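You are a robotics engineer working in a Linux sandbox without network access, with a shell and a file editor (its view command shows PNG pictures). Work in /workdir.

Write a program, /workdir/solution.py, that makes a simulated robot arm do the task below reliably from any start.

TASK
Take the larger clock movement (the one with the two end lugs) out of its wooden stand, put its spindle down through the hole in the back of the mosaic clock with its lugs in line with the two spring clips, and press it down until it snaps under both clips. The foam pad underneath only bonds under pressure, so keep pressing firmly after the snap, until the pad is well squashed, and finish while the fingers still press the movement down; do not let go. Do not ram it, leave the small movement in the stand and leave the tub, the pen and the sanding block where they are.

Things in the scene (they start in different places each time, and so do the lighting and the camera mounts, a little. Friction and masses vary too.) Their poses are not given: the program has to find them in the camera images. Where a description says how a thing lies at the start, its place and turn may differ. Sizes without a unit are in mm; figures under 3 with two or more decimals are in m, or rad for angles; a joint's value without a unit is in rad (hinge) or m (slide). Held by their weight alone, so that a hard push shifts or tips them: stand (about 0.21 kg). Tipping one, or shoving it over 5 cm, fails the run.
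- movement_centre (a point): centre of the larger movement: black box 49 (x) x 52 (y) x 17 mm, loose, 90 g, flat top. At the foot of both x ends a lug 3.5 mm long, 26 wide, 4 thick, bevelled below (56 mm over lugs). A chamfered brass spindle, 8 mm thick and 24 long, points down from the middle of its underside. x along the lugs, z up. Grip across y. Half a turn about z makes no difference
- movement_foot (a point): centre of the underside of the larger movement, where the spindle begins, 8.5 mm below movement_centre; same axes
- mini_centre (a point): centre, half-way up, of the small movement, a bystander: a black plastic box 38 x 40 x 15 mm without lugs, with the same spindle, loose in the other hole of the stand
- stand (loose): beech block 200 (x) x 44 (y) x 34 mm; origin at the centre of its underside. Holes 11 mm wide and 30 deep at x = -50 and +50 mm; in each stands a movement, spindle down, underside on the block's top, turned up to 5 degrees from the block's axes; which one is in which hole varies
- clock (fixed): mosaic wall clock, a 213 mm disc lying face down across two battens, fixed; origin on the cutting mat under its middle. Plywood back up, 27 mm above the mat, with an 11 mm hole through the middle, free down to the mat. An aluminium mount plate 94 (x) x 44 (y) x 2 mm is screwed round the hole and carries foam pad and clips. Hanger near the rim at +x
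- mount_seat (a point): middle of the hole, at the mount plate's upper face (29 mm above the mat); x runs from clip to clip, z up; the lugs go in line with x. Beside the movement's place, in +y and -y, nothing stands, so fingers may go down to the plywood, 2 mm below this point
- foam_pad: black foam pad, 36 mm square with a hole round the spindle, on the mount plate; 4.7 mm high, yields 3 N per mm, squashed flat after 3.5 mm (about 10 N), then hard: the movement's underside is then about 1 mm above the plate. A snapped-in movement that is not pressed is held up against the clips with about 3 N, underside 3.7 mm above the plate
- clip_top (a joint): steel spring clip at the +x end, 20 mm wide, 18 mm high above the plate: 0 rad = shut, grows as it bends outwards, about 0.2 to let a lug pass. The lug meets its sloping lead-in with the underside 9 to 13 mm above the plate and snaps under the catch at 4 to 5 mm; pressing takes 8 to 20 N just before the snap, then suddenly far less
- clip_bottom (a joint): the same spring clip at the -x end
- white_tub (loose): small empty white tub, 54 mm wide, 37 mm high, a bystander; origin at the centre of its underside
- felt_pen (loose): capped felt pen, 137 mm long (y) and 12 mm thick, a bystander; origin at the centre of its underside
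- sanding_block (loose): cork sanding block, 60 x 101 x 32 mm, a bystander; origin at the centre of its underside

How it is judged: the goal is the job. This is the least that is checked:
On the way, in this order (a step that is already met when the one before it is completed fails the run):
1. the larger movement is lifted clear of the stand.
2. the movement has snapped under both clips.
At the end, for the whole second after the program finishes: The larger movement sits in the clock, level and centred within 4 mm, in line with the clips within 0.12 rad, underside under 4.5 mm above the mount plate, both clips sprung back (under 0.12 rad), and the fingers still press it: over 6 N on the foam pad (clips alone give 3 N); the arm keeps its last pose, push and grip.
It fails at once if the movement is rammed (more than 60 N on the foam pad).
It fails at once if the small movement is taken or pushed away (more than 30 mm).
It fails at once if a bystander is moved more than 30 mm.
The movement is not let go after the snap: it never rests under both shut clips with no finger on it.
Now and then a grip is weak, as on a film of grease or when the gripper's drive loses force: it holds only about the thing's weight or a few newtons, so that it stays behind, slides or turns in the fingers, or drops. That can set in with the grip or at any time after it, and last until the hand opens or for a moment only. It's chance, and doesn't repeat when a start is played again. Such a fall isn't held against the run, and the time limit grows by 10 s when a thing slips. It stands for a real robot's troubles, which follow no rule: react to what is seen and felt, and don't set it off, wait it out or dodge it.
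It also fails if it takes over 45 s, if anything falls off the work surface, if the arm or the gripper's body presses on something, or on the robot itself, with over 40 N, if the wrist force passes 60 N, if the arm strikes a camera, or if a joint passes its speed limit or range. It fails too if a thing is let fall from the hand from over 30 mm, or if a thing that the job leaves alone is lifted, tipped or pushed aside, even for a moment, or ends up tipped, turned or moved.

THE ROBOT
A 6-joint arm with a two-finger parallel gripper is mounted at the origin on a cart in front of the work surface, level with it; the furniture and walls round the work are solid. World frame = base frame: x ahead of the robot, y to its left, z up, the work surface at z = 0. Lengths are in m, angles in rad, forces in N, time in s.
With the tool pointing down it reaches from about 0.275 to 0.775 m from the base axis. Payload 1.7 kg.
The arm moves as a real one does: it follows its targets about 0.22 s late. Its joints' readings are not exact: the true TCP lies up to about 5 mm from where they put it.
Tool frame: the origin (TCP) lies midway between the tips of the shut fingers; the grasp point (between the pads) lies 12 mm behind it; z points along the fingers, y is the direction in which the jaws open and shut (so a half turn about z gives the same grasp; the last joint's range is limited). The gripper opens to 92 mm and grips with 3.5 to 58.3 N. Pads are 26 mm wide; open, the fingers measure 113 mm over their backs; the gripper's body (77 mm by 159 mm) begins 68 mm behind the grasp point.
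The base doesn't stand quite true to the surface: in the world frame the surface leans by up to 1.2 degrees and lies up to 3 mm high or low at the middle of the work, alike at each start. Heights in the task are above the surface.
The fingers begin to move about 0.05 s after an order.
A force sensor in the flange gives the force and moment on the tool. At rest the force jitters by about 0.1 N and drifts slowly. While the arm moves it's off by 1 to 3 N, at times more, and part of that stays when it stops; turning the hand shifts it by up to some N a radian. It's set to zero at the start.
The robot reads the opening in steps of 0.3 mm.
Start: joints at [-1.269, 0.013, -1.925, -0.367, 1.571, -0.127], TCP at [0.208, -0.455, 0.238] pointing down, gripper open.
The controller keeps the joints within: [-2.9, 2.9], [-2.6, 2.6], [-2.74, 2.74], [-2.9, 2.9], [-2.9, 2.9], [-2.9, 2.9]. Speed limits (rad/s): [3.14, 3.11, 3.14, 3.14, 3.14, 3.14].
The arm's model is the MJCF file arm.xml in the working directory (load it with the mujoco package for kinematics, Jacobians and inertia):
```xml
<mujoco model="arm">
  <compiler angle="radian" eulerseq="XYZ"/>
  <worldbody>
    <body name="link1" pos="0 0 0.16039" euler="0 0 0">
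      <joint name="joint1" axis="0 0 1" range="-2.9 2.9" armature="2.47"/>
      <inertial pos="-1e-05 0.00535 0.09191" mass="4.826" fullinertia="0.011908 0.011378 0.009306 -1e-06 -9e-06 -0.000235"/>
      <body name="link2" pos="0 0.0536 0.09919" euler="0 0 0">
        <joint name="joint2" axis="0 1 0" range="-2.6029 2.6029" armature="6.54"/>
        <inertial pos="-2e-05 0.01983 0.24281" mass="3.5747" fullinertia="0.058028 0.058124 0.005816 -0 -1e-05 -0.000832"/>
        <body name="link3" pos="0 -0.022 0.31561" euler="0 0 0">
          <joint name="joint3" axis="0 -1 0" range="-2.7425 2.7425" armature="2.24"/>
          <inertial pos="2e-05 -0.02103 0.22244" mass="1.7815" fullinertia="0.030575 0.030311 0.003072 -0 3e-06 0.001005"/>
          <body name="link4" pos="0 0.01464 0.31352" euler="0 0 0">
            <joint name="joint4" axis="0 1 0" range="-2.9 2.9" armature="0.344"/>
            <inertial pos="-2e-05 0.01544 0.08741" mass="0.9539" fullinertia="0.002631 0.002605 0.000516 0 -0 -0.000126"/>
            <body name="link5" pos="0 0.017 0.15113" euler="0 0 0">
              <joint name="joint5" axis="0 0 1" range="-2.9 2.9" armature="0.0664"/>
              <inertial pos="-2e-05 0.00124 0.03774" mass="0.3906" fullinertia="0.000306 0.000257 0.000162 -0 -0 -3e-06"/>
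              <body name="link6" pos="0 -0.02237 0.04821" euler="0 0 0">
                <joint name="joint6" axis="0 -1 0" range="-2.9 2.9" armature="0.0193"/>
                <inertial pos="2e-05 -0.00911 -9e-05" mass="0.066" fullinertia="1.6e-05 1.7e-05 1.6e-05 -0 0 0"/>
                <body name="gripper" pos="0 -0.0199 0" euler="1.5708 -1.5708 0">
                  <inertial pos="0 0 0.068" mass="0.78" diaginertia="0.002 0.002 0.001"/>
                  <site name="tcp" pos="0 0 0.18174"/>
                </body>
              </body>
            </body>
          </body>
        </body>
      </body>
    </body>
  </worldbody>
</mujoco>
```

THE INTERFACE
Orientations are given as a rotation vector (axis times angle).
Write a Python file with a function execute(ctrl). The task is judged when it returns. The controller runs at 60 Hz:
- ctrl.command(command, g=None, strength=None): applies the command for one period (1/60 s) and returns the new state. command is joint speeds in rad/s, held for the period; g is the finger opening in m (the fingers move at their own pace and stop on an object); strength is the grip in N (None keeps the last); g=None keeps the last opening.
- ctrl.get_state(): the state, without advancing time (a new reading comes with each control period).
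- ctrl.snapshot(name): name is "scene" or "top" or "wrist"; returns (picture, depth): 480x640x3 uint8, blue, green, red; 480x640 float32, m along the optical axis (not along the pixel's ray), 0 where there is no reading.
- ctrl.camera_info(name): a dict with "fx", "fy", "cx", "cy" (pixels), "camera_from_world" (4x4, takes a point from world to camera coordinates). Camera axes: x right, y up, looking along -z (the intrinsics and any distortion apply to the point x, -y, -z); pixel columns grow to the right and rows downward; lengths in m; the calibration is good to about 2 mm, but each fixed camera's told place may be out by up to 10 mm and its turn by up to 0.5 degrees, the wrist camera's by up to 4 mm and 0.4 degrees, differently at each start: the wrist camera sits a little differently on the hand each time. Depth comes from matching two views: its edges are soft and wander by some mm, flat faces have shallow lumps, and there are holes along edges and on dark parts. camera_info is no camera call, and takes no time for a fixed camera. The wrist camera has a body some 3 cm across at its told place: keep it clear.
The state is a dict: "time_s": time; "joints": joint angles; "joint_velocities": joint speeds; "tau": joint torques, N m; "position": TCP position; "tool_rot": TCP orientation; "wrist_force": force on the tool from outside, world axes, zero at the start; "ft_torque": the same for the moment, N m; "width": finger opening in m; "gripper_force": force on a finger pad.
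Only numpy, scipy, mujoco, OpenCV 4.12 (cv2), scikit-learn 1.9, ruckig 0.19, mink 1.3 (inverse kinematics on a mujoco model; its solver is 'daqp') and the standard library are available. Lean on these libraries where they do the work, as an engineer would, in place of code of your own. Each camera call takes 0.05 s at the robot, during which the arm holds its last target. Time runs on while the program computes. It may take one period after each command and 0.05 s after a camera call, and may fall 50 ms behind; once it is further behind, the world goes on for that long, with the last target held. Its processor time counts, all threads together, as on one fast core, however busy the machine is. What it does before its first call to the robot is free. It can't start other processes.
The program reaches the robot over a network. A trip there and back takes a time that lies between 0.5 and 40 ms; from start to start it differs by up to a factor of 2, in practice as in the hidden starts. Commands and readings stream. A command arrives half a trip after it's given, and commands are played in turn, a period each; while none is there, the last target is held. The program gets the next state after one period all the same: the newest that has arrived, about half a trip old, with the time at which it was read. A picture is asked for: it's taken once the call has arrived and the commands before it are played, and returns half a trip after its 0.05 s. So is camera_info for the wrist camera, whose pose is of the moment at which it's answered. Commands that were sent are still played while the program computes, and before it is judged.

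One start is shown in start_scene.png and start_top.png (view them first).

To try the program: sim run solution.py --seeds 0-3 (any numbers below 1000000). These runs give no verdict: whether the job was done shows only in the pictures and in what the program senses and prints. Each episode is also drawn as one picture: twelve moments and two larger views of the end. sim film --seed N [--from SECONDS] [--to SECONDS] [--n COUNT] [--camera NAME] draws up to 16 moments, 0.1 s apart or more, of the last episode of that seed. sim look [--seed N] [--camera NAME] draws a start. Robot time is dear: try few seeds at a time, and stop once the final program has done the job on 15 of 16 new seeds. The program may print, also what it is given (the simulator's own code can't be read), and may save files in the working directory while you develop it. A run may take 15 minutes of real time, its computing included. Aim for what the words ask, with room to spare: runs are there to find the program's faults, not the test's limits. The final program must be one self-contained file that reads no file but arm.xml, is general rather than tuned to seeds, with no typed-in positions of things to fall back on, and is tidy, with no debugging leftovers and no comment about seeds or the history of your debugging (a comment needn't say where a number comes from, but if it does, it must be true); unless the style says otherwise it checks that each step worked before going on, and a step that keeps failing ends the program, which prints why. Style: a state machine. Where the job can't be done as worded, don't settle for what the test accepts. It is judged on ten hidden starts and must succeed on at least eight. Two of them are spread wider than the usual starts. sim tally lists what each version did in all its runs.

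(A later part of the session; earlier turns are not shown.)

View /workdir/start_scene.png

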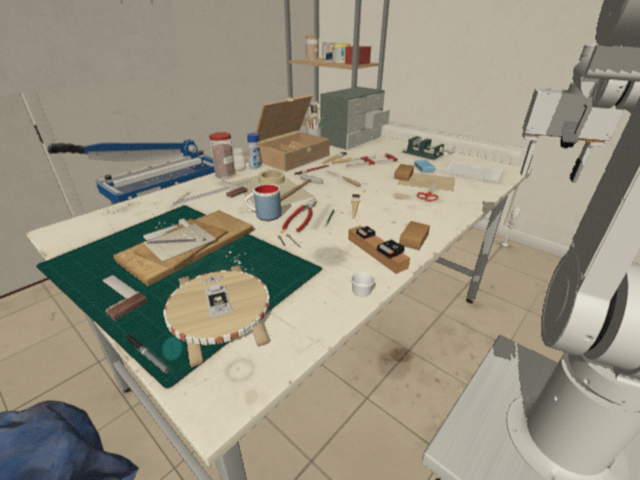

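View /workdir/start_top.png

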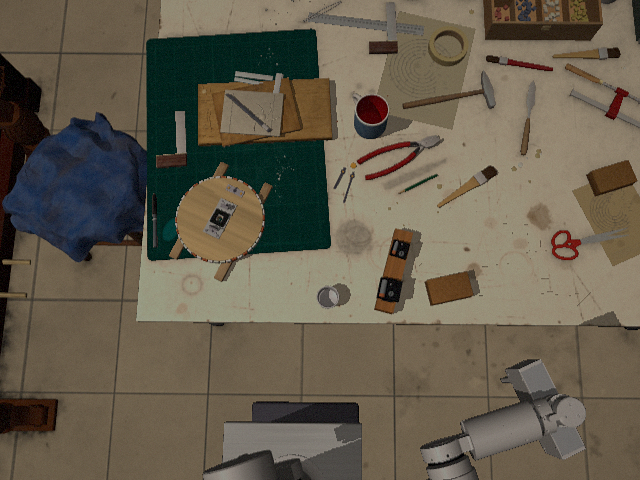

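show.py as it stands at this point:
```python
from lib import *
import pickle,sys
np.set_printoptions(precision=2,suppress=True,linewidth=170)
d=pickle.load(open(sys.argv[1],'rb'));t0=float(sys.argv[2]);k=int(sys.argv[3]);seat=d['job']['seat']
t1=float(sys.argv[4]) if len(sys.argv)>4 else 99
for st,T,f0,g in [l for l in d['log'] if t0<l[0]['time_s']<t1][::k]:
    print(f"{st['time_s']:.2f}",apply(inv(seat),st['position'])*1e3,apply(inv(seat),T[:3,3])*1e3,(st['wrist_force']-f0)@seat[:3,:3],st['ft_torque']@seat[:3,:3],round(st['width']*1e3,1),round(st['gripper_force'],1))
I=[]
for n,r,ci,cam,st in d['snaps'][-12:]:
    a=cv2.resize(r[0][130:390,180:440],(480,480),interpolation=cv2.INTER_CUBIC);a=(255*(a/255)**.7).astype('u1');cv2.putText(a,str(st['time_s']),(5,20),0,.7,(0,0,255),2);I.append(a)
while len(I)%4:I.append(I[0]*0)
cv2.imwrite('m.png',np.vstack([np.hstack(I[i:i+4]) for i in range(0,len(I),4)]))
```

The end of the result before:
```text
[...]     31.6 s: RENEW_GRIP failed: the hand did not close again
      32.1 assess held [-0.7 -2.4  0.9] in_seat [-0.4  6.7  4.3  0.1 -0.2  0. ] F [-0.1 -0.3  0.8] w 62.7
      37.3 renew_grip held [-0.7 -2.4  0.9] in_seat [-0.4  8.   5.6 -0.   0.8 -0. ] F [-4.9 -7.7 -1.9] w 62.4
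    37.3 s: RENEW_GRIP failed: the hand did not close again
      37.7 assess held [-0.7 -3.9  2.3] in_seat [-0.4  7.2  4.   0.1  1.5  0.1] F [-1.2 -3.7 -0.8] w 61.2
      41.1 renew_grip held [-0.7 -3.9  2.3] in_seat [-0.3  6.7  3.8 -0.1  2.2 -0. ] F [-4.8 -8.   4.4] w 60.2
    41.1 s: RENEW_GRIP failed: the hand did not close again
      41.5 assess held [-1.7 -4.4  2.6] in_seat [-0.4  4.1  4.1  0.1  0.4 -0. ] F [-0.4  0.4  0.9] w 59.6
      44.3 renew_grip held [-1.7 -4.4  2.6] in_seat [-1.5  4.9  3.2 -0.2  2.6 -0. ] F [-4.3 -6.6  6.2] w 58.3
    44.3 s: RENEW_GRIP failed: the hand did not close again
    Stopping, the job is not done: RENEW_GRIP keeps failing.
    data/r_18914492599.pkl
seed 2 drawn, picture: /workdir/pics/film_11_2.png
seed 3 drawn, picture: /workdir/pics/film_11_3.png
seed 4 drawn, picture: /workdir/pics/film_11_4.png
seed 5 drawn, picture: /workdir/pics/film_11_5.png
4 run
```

```bash
cd /workdir; python3 show.py data/r_18914492599.pkl 16.4 14 33; echo; python3 show.py data/r_18921958135.pkl 9.3 6 13.2;echo;  python3 show.py data/r_18947712396.pkl 11.5 6 14.3; echo; python3 show.py data/r_18947712396.pkl 21.5 12 26
```

```text
16.48 [ 1.32  0.17 20.12] [ 0.98  0.   19.42] [ 0.4  -0.2   0.24] [-0.17  0.09  0.1 ] 51.8 55.0
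16.72 [ 1.44  0.09 20.04] [ 0.93  0.   20.06] [-1.09  0.16  0.45] [-0.14  0.32  0.1 ] 51.8 55.0
16.95 [ 1.08  0.04 19.34] [ 0.83 -0.05 17.21] [-1.31 -0.47  0.77] [-0.17  0.34  0.11] 51.8 55.0
17.18 [ 1.04  0.2  17.55] [ 0.73 -0.05 15.48] [-1.49  0.04  0.67] [-0.14  0.45  0.12] 51.8 55.0
17.42 [ 1.02  0.15 15.86] [ 0.64  0.01 13.79] [-2.22 -0.11  0.68] [-0.15  0.46  0.11] 51.8 55.0
17.65 [ 1.11  0.2  14.43] [ 0.48 -0.03 12.29] [-3.8  -0.15  2.1 ] [-0.16  0.76  0.13] 51.8 55.0
17.88 [ 1.13  0.21 13.2 ] [ 0.44 -0.01 11.05] [-3.25 -0.33  3.64] [-0.17  0.78  0.12] 51.8 55.0
18.12 [ 1.13  0.35 12.08] [ 0.49 -0.02  9.93] [-3.11 -0.47  5.64] [-0.19  0.76  0.11] 51.8 55.0
18.35 [ 0.99  0.33 10.73] [ 0.5  -0.03  8.6 ] [-2.69  0.16  5.3 ] [-0.15  0.57  0.13] 51.8 55.0
18.58 [0.58 0.14 8.71] [0.73 0.04 6.91] [-2.14  0.28 -0.03] [-0.08  0.53  0.12] 51.8 55.0
18.82 [0.46 0.07 6.48] [0.77 0.02 4.4 ] [-3.35 -0.87  5.93] [-0.34  0.88  0.11] 51.8 55.0
19.05 [0.71 0.18 5.66] [-0.06 -0.36  4.34] [-7.05 -2.54  9.39] [-0.67  1.62  0.12] 51.8 55.0
19.28 [0.91 0.28 5.85] [ 0.07 -0.28  4.49] [-5.59 -1.42  9.07] [-0.51  1.31  0.12] 51.8 55.0
19.52 [0.87 0.26 5.81] [ 0.08 -0.26  4.49] [-5.51 -1.49  9.08] [-0.51  1.27  0.13] 51.8 55.0
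19.75 [0.9  0.26 5.83] [ 0.08 -0.27  4.51] [-5.32 -1.79  9.35] [-0.51  1.31  0.1 ] 51.8 55.0
19.98 [0.89 0.26 5.83] [ 0.08 -0.28  4.53] [-5.7  -1.79  9.01] [-0.51  1.3   0.12] 51.8 55.0
20.22 [0.89 0.27 5.82] [ 0.07 -0.28  4.53] [-5.44 -1.63  9.28] [-0.5   1.31  0.11] 51.8 55.0
20.45 [0.88 0.31 5.85] [ 0.1  -0.29  4.51] [-5.74 -1.62  9.29] [-0.5   1.28  0.12] 51.8 55.0
20.68 [0.88 0.26 5.82] [ 0.09 -0.27  4.5 ] [-5.61 -1.54  9.13] [-0.52  1.31  0.13] 51.8 55.0
20.92 [0.88 0.27 5.83] [ 0.09 -0.29  4.5 ] [-5.63 -1.49  9.07] [-0.51  1.29  0.12] 51.8 55.0
21.15 [0.89 0.25 5.83] [ 0.08 -0.28  4.54] [-5.67 -1.94  9.34] [-0.52  1.31  0.12] 51.8 55.0
21.38 [0.9  0.28 5.84] [ 0.08 -0.26  4.51] [-5.53 -1.98  9.62] [-0.51  1.31  0.09] 51.8 55.0
21.62 [0.88 0.27 5.83] [ 0.09 -0.28  4.5 ] [-5.56 -2.02  9.  ] [-0.51  1.31  0.11] 51.8 55.0
21.85 [0.9  0.29 5.86] [ 0.1  -0.27  7.2 ] [-5.71 -1.5   9.28] [-0.5   1.31  0.09] 51.8 55.0
22.08 [0.84 0.26 5.78] [ 0.18 -0.22  7.21] [-4.13 -0.94  8.72] [-0.36  1.02  0.11] 51.8 55.0
22.42 [0.73 0.3  5.82] [0.53 2.2  7.94] [ 4.54 -2.13  9.1 ] [-0.56 -0.73  0.11] 51.8 55.0
22.65 [0.41 2.07 6.61] [0.22 3.2  7.86] [ 2.07 -4.73  5.33] [-1.1  -0.32  0.13] 51.8 55.0
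22.88 [0.36 2.12 6.68] [0.37 2.89 7.64] [ 2.35 -6.97  3.9 ] [-1.59 -0.41  0.11] 51.8 55.0
23.12 [0.25 2.24 6.65] [0.33 2.9  7.59] [ 1.83 -6.59  4.34] [-1.51 -0.31  0.13] 52.1 3.3
23.35 [0.09 2.75 6.72] [0.23 3.81 7.56] [ 1.34 -5.65  3.41] [-1.23 -0.25  0.11] 53.4 2.6
23.58 [0.11 2.9  6.81] [0.13 3.93 7.51] [ 0.85 -5.19  3.39] [-1.15 -0.14  0.1 ] 53.7 2.4
23.82 [0.17 3.06 6.93] [0.1  4.03 7.47] [ 0.48 -5.32  3.01] [-1.23 -0.08  0.1 ] 54.0 2.6
24.05 [0.21 3.23 7.04] [0.02 4.22 7.43] [ 0.03 -5.45  2.83] [-1.22 -0.    0.1 ] 54.3 2.5
24.28 [0.29 3.52 7.23] [-0.02  4.48  7.41] [-0.01 -5.07  2.71] [-1.18  0.05  0.09] 54.6 2.4
24.52 [0.42 3.73 7.44] [-0.13  4.77  7.34] [-1.14 -5.61  2.1 ] [-1.17  0.25  0.1 ] 55.2 2.3
24.75 [0.45 3.97 7.57] [-0.13  4.82  7.37] [-0.79 -5.75  1.97] [-1.3   0.2   0.12] 55.5 2.7
24.98 [0.37 4.39 7.7 ] [0.01 5.31 7.12] [ 0.15 -5.84  0.5 ] [-1.24  0.01  0.14] 56.2 2.6
25.22 [0.36 4.75 7.85] [0.09 5.7  6.8 ] [ 0.99 -5.72 -1.64] [-1.16 -0.02  0.13] 56.8 2.6
25.45 [0.4  5.16 7.8 ] [-0.08  6.02  7.02] [-0.22 -5.21 -0.41] [-1.14  0.08  0.12] 57.7 2.5
25.68 [0.42 5.58 7.74] [-0.14  6.31  7.09] [-1.29 -6.85  1.34] [-1.48  0.34  0.09] 58.3 3.2
25.92 [0.39 6.16 7.84] [0.05 7.04 6.88] [-0.16 -7.08  0.19] [-1.47  0.07  0.13] 59.6 3.3
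26.15 [0.36 6.81 7.84] [0.07 7.8  6.99] [ 0.77 -4.81 -0.74] [-1.03 -0.11  0.14] 60.8 2.2
26.38 [0.51 7.27 7.77] [-0.23  7.95  7.24] [-0.95 -6.49  1.27] [-1.41  0.32  0.09] 61.8 3.1
26.62 [0.47 7.94 7.8 ] [0.03 8.72 7.06] [-1.06 -8.03  2.04] [-1.74  0.34  0.07] 63.0 3.9
26.85 [0.6  8.02 7.77] [-0.33  7.01  7.45] [-2.05 -9.66  3.23] [-2.18  0.56  0.08] 63.0 4.9
27.08 [0.56 7.9  7.7 ] [-0.24  6.67  7.63] [ -1.14 -10.21   4.56] [-2.23  0.34  0.11] 62.7 5.0
27.32 [0.54 7.88 7.67] [-0.19  6.7   7.71] [-1.08 -9.71  5.02] [-2.23  0.33  0.1 ] 62.7 5.0
27.55 [0.54 7.9  7.68] [-0.15  6.71  7.71] [ -1.32 -10.05   4.87] [-2.23  0.31  0.08] 62.7 5.0
27.78 [0.57 7.87 7.7 ] [-0.19  6.69  7.73] [ -1.1  -10.     4.47] [-2.23  0.3   0.11] 62.7 5.0
28.02 [0.55 7.9  7.7 ] [-0.16  6.67  7.71] [ -1.1  -10.14   5.03] [-2.25  0.32  0.12] 62.7 5.0
28.25 [0.52 7.89 7.66] [-0.16  6.68  7.72] [-0.9  -9.82  4.76] [-2.23  0.31  0.12] 62.7 5.0
28.48 [0.56 7.86 7.69] [-0.17  6.71  7.71] [ -1.2  -10.13   4.9 ] [-2.23  0.31  0.09] 62.7 5.0
28.72 [0.54 7.88 7.66] [-0.2   6.73  7.74] [-0.98 -9.82  4.68] [-2.23  0.32  0.1 ] 62.7 5.0
28.95 [0.56 7.9  7.72] [-0.18  6.68  7.75] [-1.24 -9.87  4.7 ] [-2.25  0.32  0.09] 62.7 5.0
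29.18 [0.57 7.9  7.71] [-0.16  6.69  7.74] [ -1.3  -10.01   4.69] [-2.22  0.32  0.09] 62.7 5.0
29.42 [0.55 7.88 7.69] [-0.16  6.66  7.72] [-0.86 -9.82  4.66] [-2.23  0.33  0.1 ] 62.7 5.0
29.65 [0.55 7.89 7.68] [-0.17  6.71  7.73] [-1.43 -9.99  4.94] [-2.22  0.32  0.11] 62.7 5.0
29.88 [0.55 7.87 7.68] [-0.17  6.65  7.71] [-1.36 -9.67  4.75] [-2.23  0.3   0.11] 62.7 5.0
30.12 [0.55 7.89 7.71] [-0.16  6.7   7.74] [-0.8  -9.86  4.54] [-2.21  0.32  0.1 ] 62.7 5.0
30.35 [0.54 7.89 7.68] [-0.17  6.69  7.74] [ -1.42 -10.03   4.81] [-2.24  0.32  0.11] 62.7 5.0
30.58 [0.56 7.89 7.71] [-0.17  6.7   7.72] [-0.99 -9.54  4.81] [-2.22  0.32  0.1 ] 62.7 5.0
30.82 [0.55 7.88 7.69] [-0.18  6.71  7.75] [-1.19 -9.82  4.67] [-2.24  0.33  0.09] 62.7 5.0
31.05 [0.54 7.9  7.69] [-0.14  6.67  7.74] [ -1.09 -10.06   4.59] [-2.22  0.31  0.1 ] 62.7 5.0
31.28 [0.56 7.88 7.69] [-0.17  6.7   7.72] [-0.92 -9.75  4.8 ] [-2.23  0.33  0.11] 62.7 5.0
31.52 [0.56 7.88 7.68] [-0.17  6.68  7.72] [ -1.08 -10.08   4.86] [-2.23  0.31  0.09] 62.7 5.0
31.75 [0.57 7.83 7.66] [0.78 5.64 8.37] [-1.34 -8.01  4.3 ] [-1.83  0.37  0.09] 62.7 4.0
31.98 [0.35 7.25 6.82] [0.94 5.15 7.13] [ 0.01 -0.21  0.51] [-0.17  0.1   0.1 ] 62.7 0.0
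32.33 [-0.56  6.48  6.23] [0.   8.2  7.13] [0.01 0.53 0.67] [-0.21  0.09  0.12] 60.8 0.2
32.56 [-0.45  7.03  6.89] [-0.16  7.78  6.66] [-0.72 -6.67 -2.28] [-1.36  0.17  0.1 ] 60.8 3.2
32.79 [-0.47  7.62  7.1 ] [0.02 8.66 6.45] [-0.27 -5.1  -4.49] [-1.02  0.16  0.12] 62.1 2.4

9.31 [-100.72 -216.38    6.31] [-101.01 -215.56    5.35] [-0.17  0.11  0.05] [ 0.    0.03 -0.01] 72.1 0.0
9.41 [-100.66 -216.41    6.23] [-101.01 -215.56    5.35] [ 0.12  0.47 -0.23] [ 0.01  0.02 -0.01] 63.0 0.0
9.51 [-100.59 -216.35    6.16] [-101.01 -215.56    5.35] [-0.18  0.42  1.14] [ 0.01  0.11 -0.02] 51.5 55.0
9.73 [-100.51 -216.38    6.2 ] [-101.01 -215.56    5.6 ] [-0.6   0.35  3.22] [ 0.03  0.2  -0.01] 51.5 55.0
9.83 [-100.5  -216.36    6.19] [-101.01 -215.56   11.29] [-0.17 -0.83  2.79] [-0.15  0.09  0.01] 51.5 55.0
9.93 [-100.86 -215.94    6.2 ] [-101.01 -215.56   21.22] [ 0.21 -0.79  1.17] [-0.07 -0.08  0.01] 51.5 55.0
10.03 [-102.45 -215.04    9.54] [-101.01 -215.56   31.22] [ 0.52  0.91 -2.96] [-0.02 -0.07  0.02] 51.5 55.0
10.13 [-102.04 -215.1    19.17] [-101.01 -215.56   41.22] [-0.19  0.14 -1.23] [-0.    0.01  0.01] 51.5 55.0
10.23 [-102.22 -214.97   29.22] [-101.01 -215.56   51.22] [ 0.3  -1.13 -1.68] [ 0.01  0.04 -0.01] 51.5 55.0
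10.33 [-102.35 -214.81   38.83] [-101.01 -215.56   58.71] [-0.08 -0.48 -1.71] [ 0.01  0.03 -0.  ] 51.5 55.0
10.43 [-102.01 -214.88   48.36] [-101.01 -215.56   59.54] [-0.99  0.15 -1.96] [-0.    0.04 -0.  ] 51.5 55.0
10.53 [-101.1  -215.28   55.47] [-101.01 -215.56   59.54] [ 0.49  0.29 -0.84] [0.01 0.03 0.  ] 51.5 55.0
10.63 [-100.84 -215.34   58.13] [-101.01 -215.56   59.54] [-0.02  0.39 -1.69] [-0.01  0.04  0.  ] 51.5 55.0
10.73 [-101.1  -215.24   58.51] [-101.01 -215.56   59.54] [ 0.69 -0.06 -2.19] [ 0.01  0.02 -0.01] 51.5 55.0
10.95 [-100.91 -215.32   59.3 ] [-100.91 -215.33   59.54] [ 0.24  0.45 -1.95] [0.01 0.01 0.  ] 51.5 55.0
11.05 [-100.76 -215.37   59.6 ] [ -98.15 -209.48   59.57] [ 0.44  0.24 -1.48] [0.01 0.02 0.  ] 51.5 55.0
11.15 [ -99.93 -214.08   59.97] [ -89.84 -191.88   59.65] [ 0.23 -1.22 -1.88] [-0.06  0.06 -0.01] 51.5 55.0
11.25 [ -95.52 -206.25   61.74] [ -79.24 -169.4    59.77] [-0.82  0.   -1.46] [-0.07  0.06  0.  ] 51.5 55.0
11.35 [ -87.37 -190.86   63.12] [ -68.57 -146.79   59.88] [-0.06  0.02 -0.83] [-0.03  0.05 -0.01] 51.5 55.0
11.45 [ -77.92 -171.23   63.19] [ -57.9  -124.18   59.99] [-1.18  0.04 -1.2 ] [-0.01  0.03  0.01] 51.5 55.0
11.55 [ -67.79 -149.82   63.18] [ -47.24 -101.57   60.11] [-0.15 -0.18 -0.89] [-0.    0.03 -0.02] 51.5 55.0
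11.65 [ -57.28 -127.64   63.33] [-36.57 -78.96  60.22] [ 0.95 -1.42 -1.92] [ 0.    0.04 -0.01] 51.5 55.0
11.75 [ -46.68 -105.18   63.52] [-25.91 -56.35  60.33] [ 0.65 -0.31 -2.41] [0.03 0.03 0.  ] 51.5 55.0
11.85 [-36.04 -82.6   63.72] [-15.24 -33.74  60.45] [ 0.57  0.15 -2.63] [-0.    0.04 -0.01] 51.8 12.9
11.95 [-25.39 -59.96  63.9 ] [ -5.34 -12.76  60.55] [ 1.21  0.68 -2.17] [ 0.02  0.05 -0.  ] 51.8 11.4
12.05 [-14.96 -37.73  64.07] [-0.06 -1.55 60.61] [-0.09 -0.62 -2.01] [ 0.03  0.02 -0.01] 51.8 11.4
12.15 [ -6.2  -19.01  64.22] [ 0.67  0.   60.61] [ 0.03  0.09 -0.82] [ 0.1   0.01 -0.01] 51.8 11.4
12.25 [-1.39 -7.8  63.75] [ 0.67  0.   58.72] [ 0.08  0.25 -0.39] [ 0.07  0.01 -0.  ] 51.8 11.4
12.35 [ 0.03 -3.26 62.19] [ 0.67  0.   52.86] [ 0.16  0.14 -0.87] [ 0.03  0.02 -0.01] 51.8 11.4
12.45 [-0.2  -1.68 58.33] [ 0.67  0.   46.86] [-0.01 -0.34 -1.28] [ 0.01  0.04 -0.01] 51.8 11.4
12.55 [ 0.47 -1.06 53.48] [ 0.67 -0.   41.45] [-0.37 -0.27 -0.81] [0.01 0.04 0.01] 51.8 11.4
12.65 [ 1.16 -0.68 48.19] [ 0.67 -0.   40.61] [-0.15 -0.5  -1.11] [ 0.03  0.04 -0.01] 51.8 11.4
12.75 [ 1.49 -0.4  44.15] [ 0.67 -0.   40.61] [-0.17 -0.73 -1.34] [0.02 0.05 0.01] 51.8 11.4
12.85 [ 1.73 -0.24 42.68] [ 0.67 -0.   40.61] [-0.29 -0.21 -1.24] [ 0.01  0.02 -0.01] 51.8 11.4
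12.95 [ 1.6  -0.11 42.17] [ 0.67 -0.   40.61] [ 0.01  0.18 -1.41] [0.02 0.04 0.  ] 51.5 55.0
13.05 [ 1.47 -0.04 41.92] [ 0.67 -0.   40.61] [-0.09  0.13 -1.15] [ 0.01  0.04 -0.01] 51.5 55.0

11.52 [   8.75 -320.58   57.79] [   8.7  -320.68   59.35] [ 0.34 -0.2  -1.39] [ 0.01 -0.01 -0.01] 51.5 55.0
11.62 [   8.48 -320.59   58.26] [   8.7  -320.68   59.35] [-0.    0.13 -1.64] [-0.    0.   -0.01] 51.5 55.0
11.77 [   8.55 -320.57   58.78] [   8.69 -320.43   59.35] [-0.15  0.06 -1.11] [0.02 0.02 0.01] 51.5 55.0
11.87 [   8.75 -320.59   59.19] [   8.54 -313.96   59.35] [ 0.39  0.17 -1.19] [-0.   -0.01 -0.01] 51.5 55.0
11.97 [   8.85 -318.77   59.48] [   8.07 -294.5    59.38] [-0.07 -0.53 -0.53] [-0.06  0.01 -0.  ] 51.5 55.0
12.07 [   9.02 -309.77   60.33] [   7.48 -269.65   59.41] [ 0.34 -0.98 -1.36] [-0.07  0.   -0.  ] 51.5 55.0
12.17 [   9.54 -292.51   62.29] [   6.89 -244.66   59.44] [ 0.18  0.52 -2.47] [-0.03  0.01 -0.  ] 51.5 55.0
12.27 [   9.54 -270.67   63.12] [   6.3  -219.66   59.47] [ 1.55 -1.42 -0.38] [-0.01  0.01 -0.01] 51.5 55.0
12.37 [   8.98 -246.83   63.05] [   5.7  -194.67   59.5 ] [-1.08 -0.   -1.27] [-0.01  0.01 -0.01] 51.5 55.0
12.47 [   8.37 -222.35   63.01] [   5.11 -169.68   59.53] [ 0.32 -2.01 -1.04] [ 0.    0.01 -0.01] 51.5 55.0
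12.57 [   7.8  -197.55   63.12] [   4.51 -144.69   59.56] [ 0.59 -0.31 -1.77] [-0.01  0.   -0.  ] 51.5 55.0
12.67 [   7.2  -172.59   63.25] [   3.92 -119.69   59.59] [ 0.23 -0.82 -0.39] [-0.01  0.02 -0.  ] 51.5 55.0
12.77 [   6.56 -147.61   63.33] [  3.33 -94.7   59.62] [ 0.53  0.13 -0.28] [-0.    0.02 -0.01] 51.5 55.0
12.87 [   5.94 -122.59   63.46] [  2.73 -69.71  59.65] [-1.13  1.34  0.12] [-0.    0.02 -0.01] 51.5 55.0
12.97 [  5.28 -97.55  63.56] [  2.14 -44.71  59.68] [ 0.57 -1.01 -0.77] [-0.02  0.01 -0.02] 51.5 55.0
13.07 [  4.63 -72.5   63.66] [  1.56 -20.32  59.71] [ 0.15 -0.25 -1.31] [ 0.01  0.01 -0.01] 51.5 55.0
13.17 [  4.03 -47.64  63.82] [ 1.17 -3.88 59.73] [ 0.63  0.1  -0.3 ] [ 0.01  0.03 -0.01] 51.5 55.0
13.27 [  3.4  -25.22  63.87] [ 1.08 -0.03 59.74] [-0.46  2.21 -1.01] [0.07 0.   0.  ] 51.5 55.0
13.37 [  2.78 -10.28  63.72] [ 1.08  0.   59.15] [ 0.11  0.45 -1.08] [ 0.06  0.03 -0.01] 51.5 55.0
13.47 [ 2.02 -3.88 62.42] [ 1.08  0.   53.98] [-0.21 -0.09 -0.56] [ 0.04  0.02 -0.01] 51.5 55.0
13.57 [ 1.22 -2.   59.28] [ 1.08  0.   47.98] [-0.67 -0.02 -0.71] [ 0.01  0.01 -0.01] 51.5 55.0
13.67 [ 1.1  -1.23 54.41] [ 1.08 -0.   42.06] [ 0.53 -0.43 -0.45] [-0.01  0.02  0.01] 51.8 41.2
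13.77 [ 1.51 -0.57 49.03] [ 1.08 -0.   39.74] [ 0.12  0.05 -1.05] [-0.01  0.01 -0.01] 52.1 5.6
13.87 [ 1.69 -0.19 44.16] [ 1.08 -0.   39.74] [ 0.28 -0.3  -1.26] [0.01 0.01 0.  ] 51.2 55.0
13.97 [ 1.84  0.15 41.91] [ 1.08 -0.   39.74] [-0.08 -0.08 -0.45] [-0.01  0.02  0.01] 51.2 55.0
14.07 [ 2.13  0.44 41.62] [ 1.08 -0.   39.74] [ 0.18 -0.18 -0.68] [ 0.01  0.02 -0.01] 51.2 55.0
14.27 [ 1.8   0.36 40.99] [ 1.08 -0.   39.78] [-0.39  0.25 -0.01] [-0.02  0.02  0.  ] 51.2 55.0

21.52 [ 0.86 -0.59 19.79] [ 0.44 -1.62 12.2 ] [ 0.51 -0.06  0.23] [ 0.06 -0.   -0.  ] 72.1 0.0
21.72 [ 0.53 -1.46 13.47] [ 0.44 -1.62 12.2 ] [ 0.21 -0.67  1.16] [ 0.06  0.   -0.  ] 72.1 0.0
21.92 [ 0.95 -1.32 13.24] [ 0.44 -1.62 12.2 ] [ 0.3  -0.01  0.05] [ 0.07 -0.01 -0.01] 71.1 0.0
22.12 [ 0.94 -1.33 13.03] [ 0.44 -1.62 12.2 ] [-0.46  0.39  0.89] [ 0.15  0.12 -0.02] 52.1 54.5
22.43 [ 1.   -1.3  12.93] [ 0.52 -1.39 12.33] [-0.72  0.12  1.05] [ 0.14  0.17 -0.02] 52.1 54.5
22.63 [ 0.92 -1.44 12.18] [ 0.63 -1.08 12.5 ] [-0.04  0.14  1.75] [ 0.05 -0.05  0.01] 52.1 54.5
22.83 [ 0.86 -1.4  11.5 ] [ 0.73 -0.77 12.67] [-0.09 -0.36  2.45] [-0.1  -0.15 -0.01] 52.1 54.5
23.03 [ 0.46 -1.22 11.26] [ 0.84 -0.47 12.84] [ 1.07 -0.33 -0.  ] [-0.05 -0.24  0.02] 52.1 54.5
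23.23 [ 0.43 -0.96 11.91] [ 0.94 -0.16 13.01] [-0.49 -1.72 -0.42] [-0.46  0.18 -0.01] 52.1 54.4
23.43 [ 0.28 -1.16 11.96] [ 0.57 -0.64  9.76] [-2.91 -5.05 -1.41] [-1.18  0.72 -0.07] 52.1 54.3
23.63 [ 0.22 -1.38 12.2 ] [ 0.37 -0.85 10.  ] [-4.57 -5.83 -2.21] [-1.31  1.07 -0.06] 52.1 54.2
23.83 [ 0.23 -1.39 12.13] [ 0.1  -1.02  9.87] [-5.8  -6.72  0.5 ] [-1.56  1.37 -0.08] 52.1 54.3
24.03 [ 0.18 -1.45 12.08] [ 0.19 -0.94  9.89] [-5.47 -5.97  0.12] [-1.44  1.22 -0.06] 52.1 54.3
24.23 [ 0.18 -1.44 12.1 ] [ 0.19 -0.92  9.91] [-5.04 -6.23  0.04] [-1.45  1.24 -0.07] 52.1 54.3
24.43 [ 0.19 -1.44 12.1 ] [ 0.21 -0.94  9.92] [-5.4  -6.22 -0.01] [-1.45  1.24 -0.07] 52.1 54.3
24.63 [ 0.19 -1.45 12.11] [ 0.2  -0.93  9.9 ] [-5.6  -6.05  0.03] [-1.46  1.24 -0.06] 52.1 54.3
24.83 [ 0.19 -1.46 12.09] [ 0.2  -0.93  9.89] [-5.16 -6.12  0.03] [-1.43  1.23 -0.06] 52.1 54.3
25.03 [ 0.21 -1.46 12.1 ] [ 0.19 -0.92  9.88] [-5.27 -6.28  0.19] [-1.45  1.23 -0.06] 52.1 54.3
25.23 [ 0.19 -1.45 12.1 ] [ 0.2  -0.92  9.88] [-5.35 -6.11  0.22] [-1.46  1.23 -0.07] 52.1 54.3
25.43 [ 0.19 -1.43 12.11] [ 0.2  -0.94  9.9 ] [-5.49 -6.44  0.16] [-1.44  1.22 -0.06] 52.1 54.3
25.63 [ 0.18 -1.43 12.1 ] [ 0.2  -0.96  9.9 ] [-5.14 -6.26  0.05] [-1.44  1.23 -0.07] 52.1 54.3
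25.83 [ 0.19 -1.45 12.1 ] [ 0.21 -0.92  9.91] [-5.21 -6.32 -0.07] [-1.44  1.26 -0.07] 52.1 54.3
```

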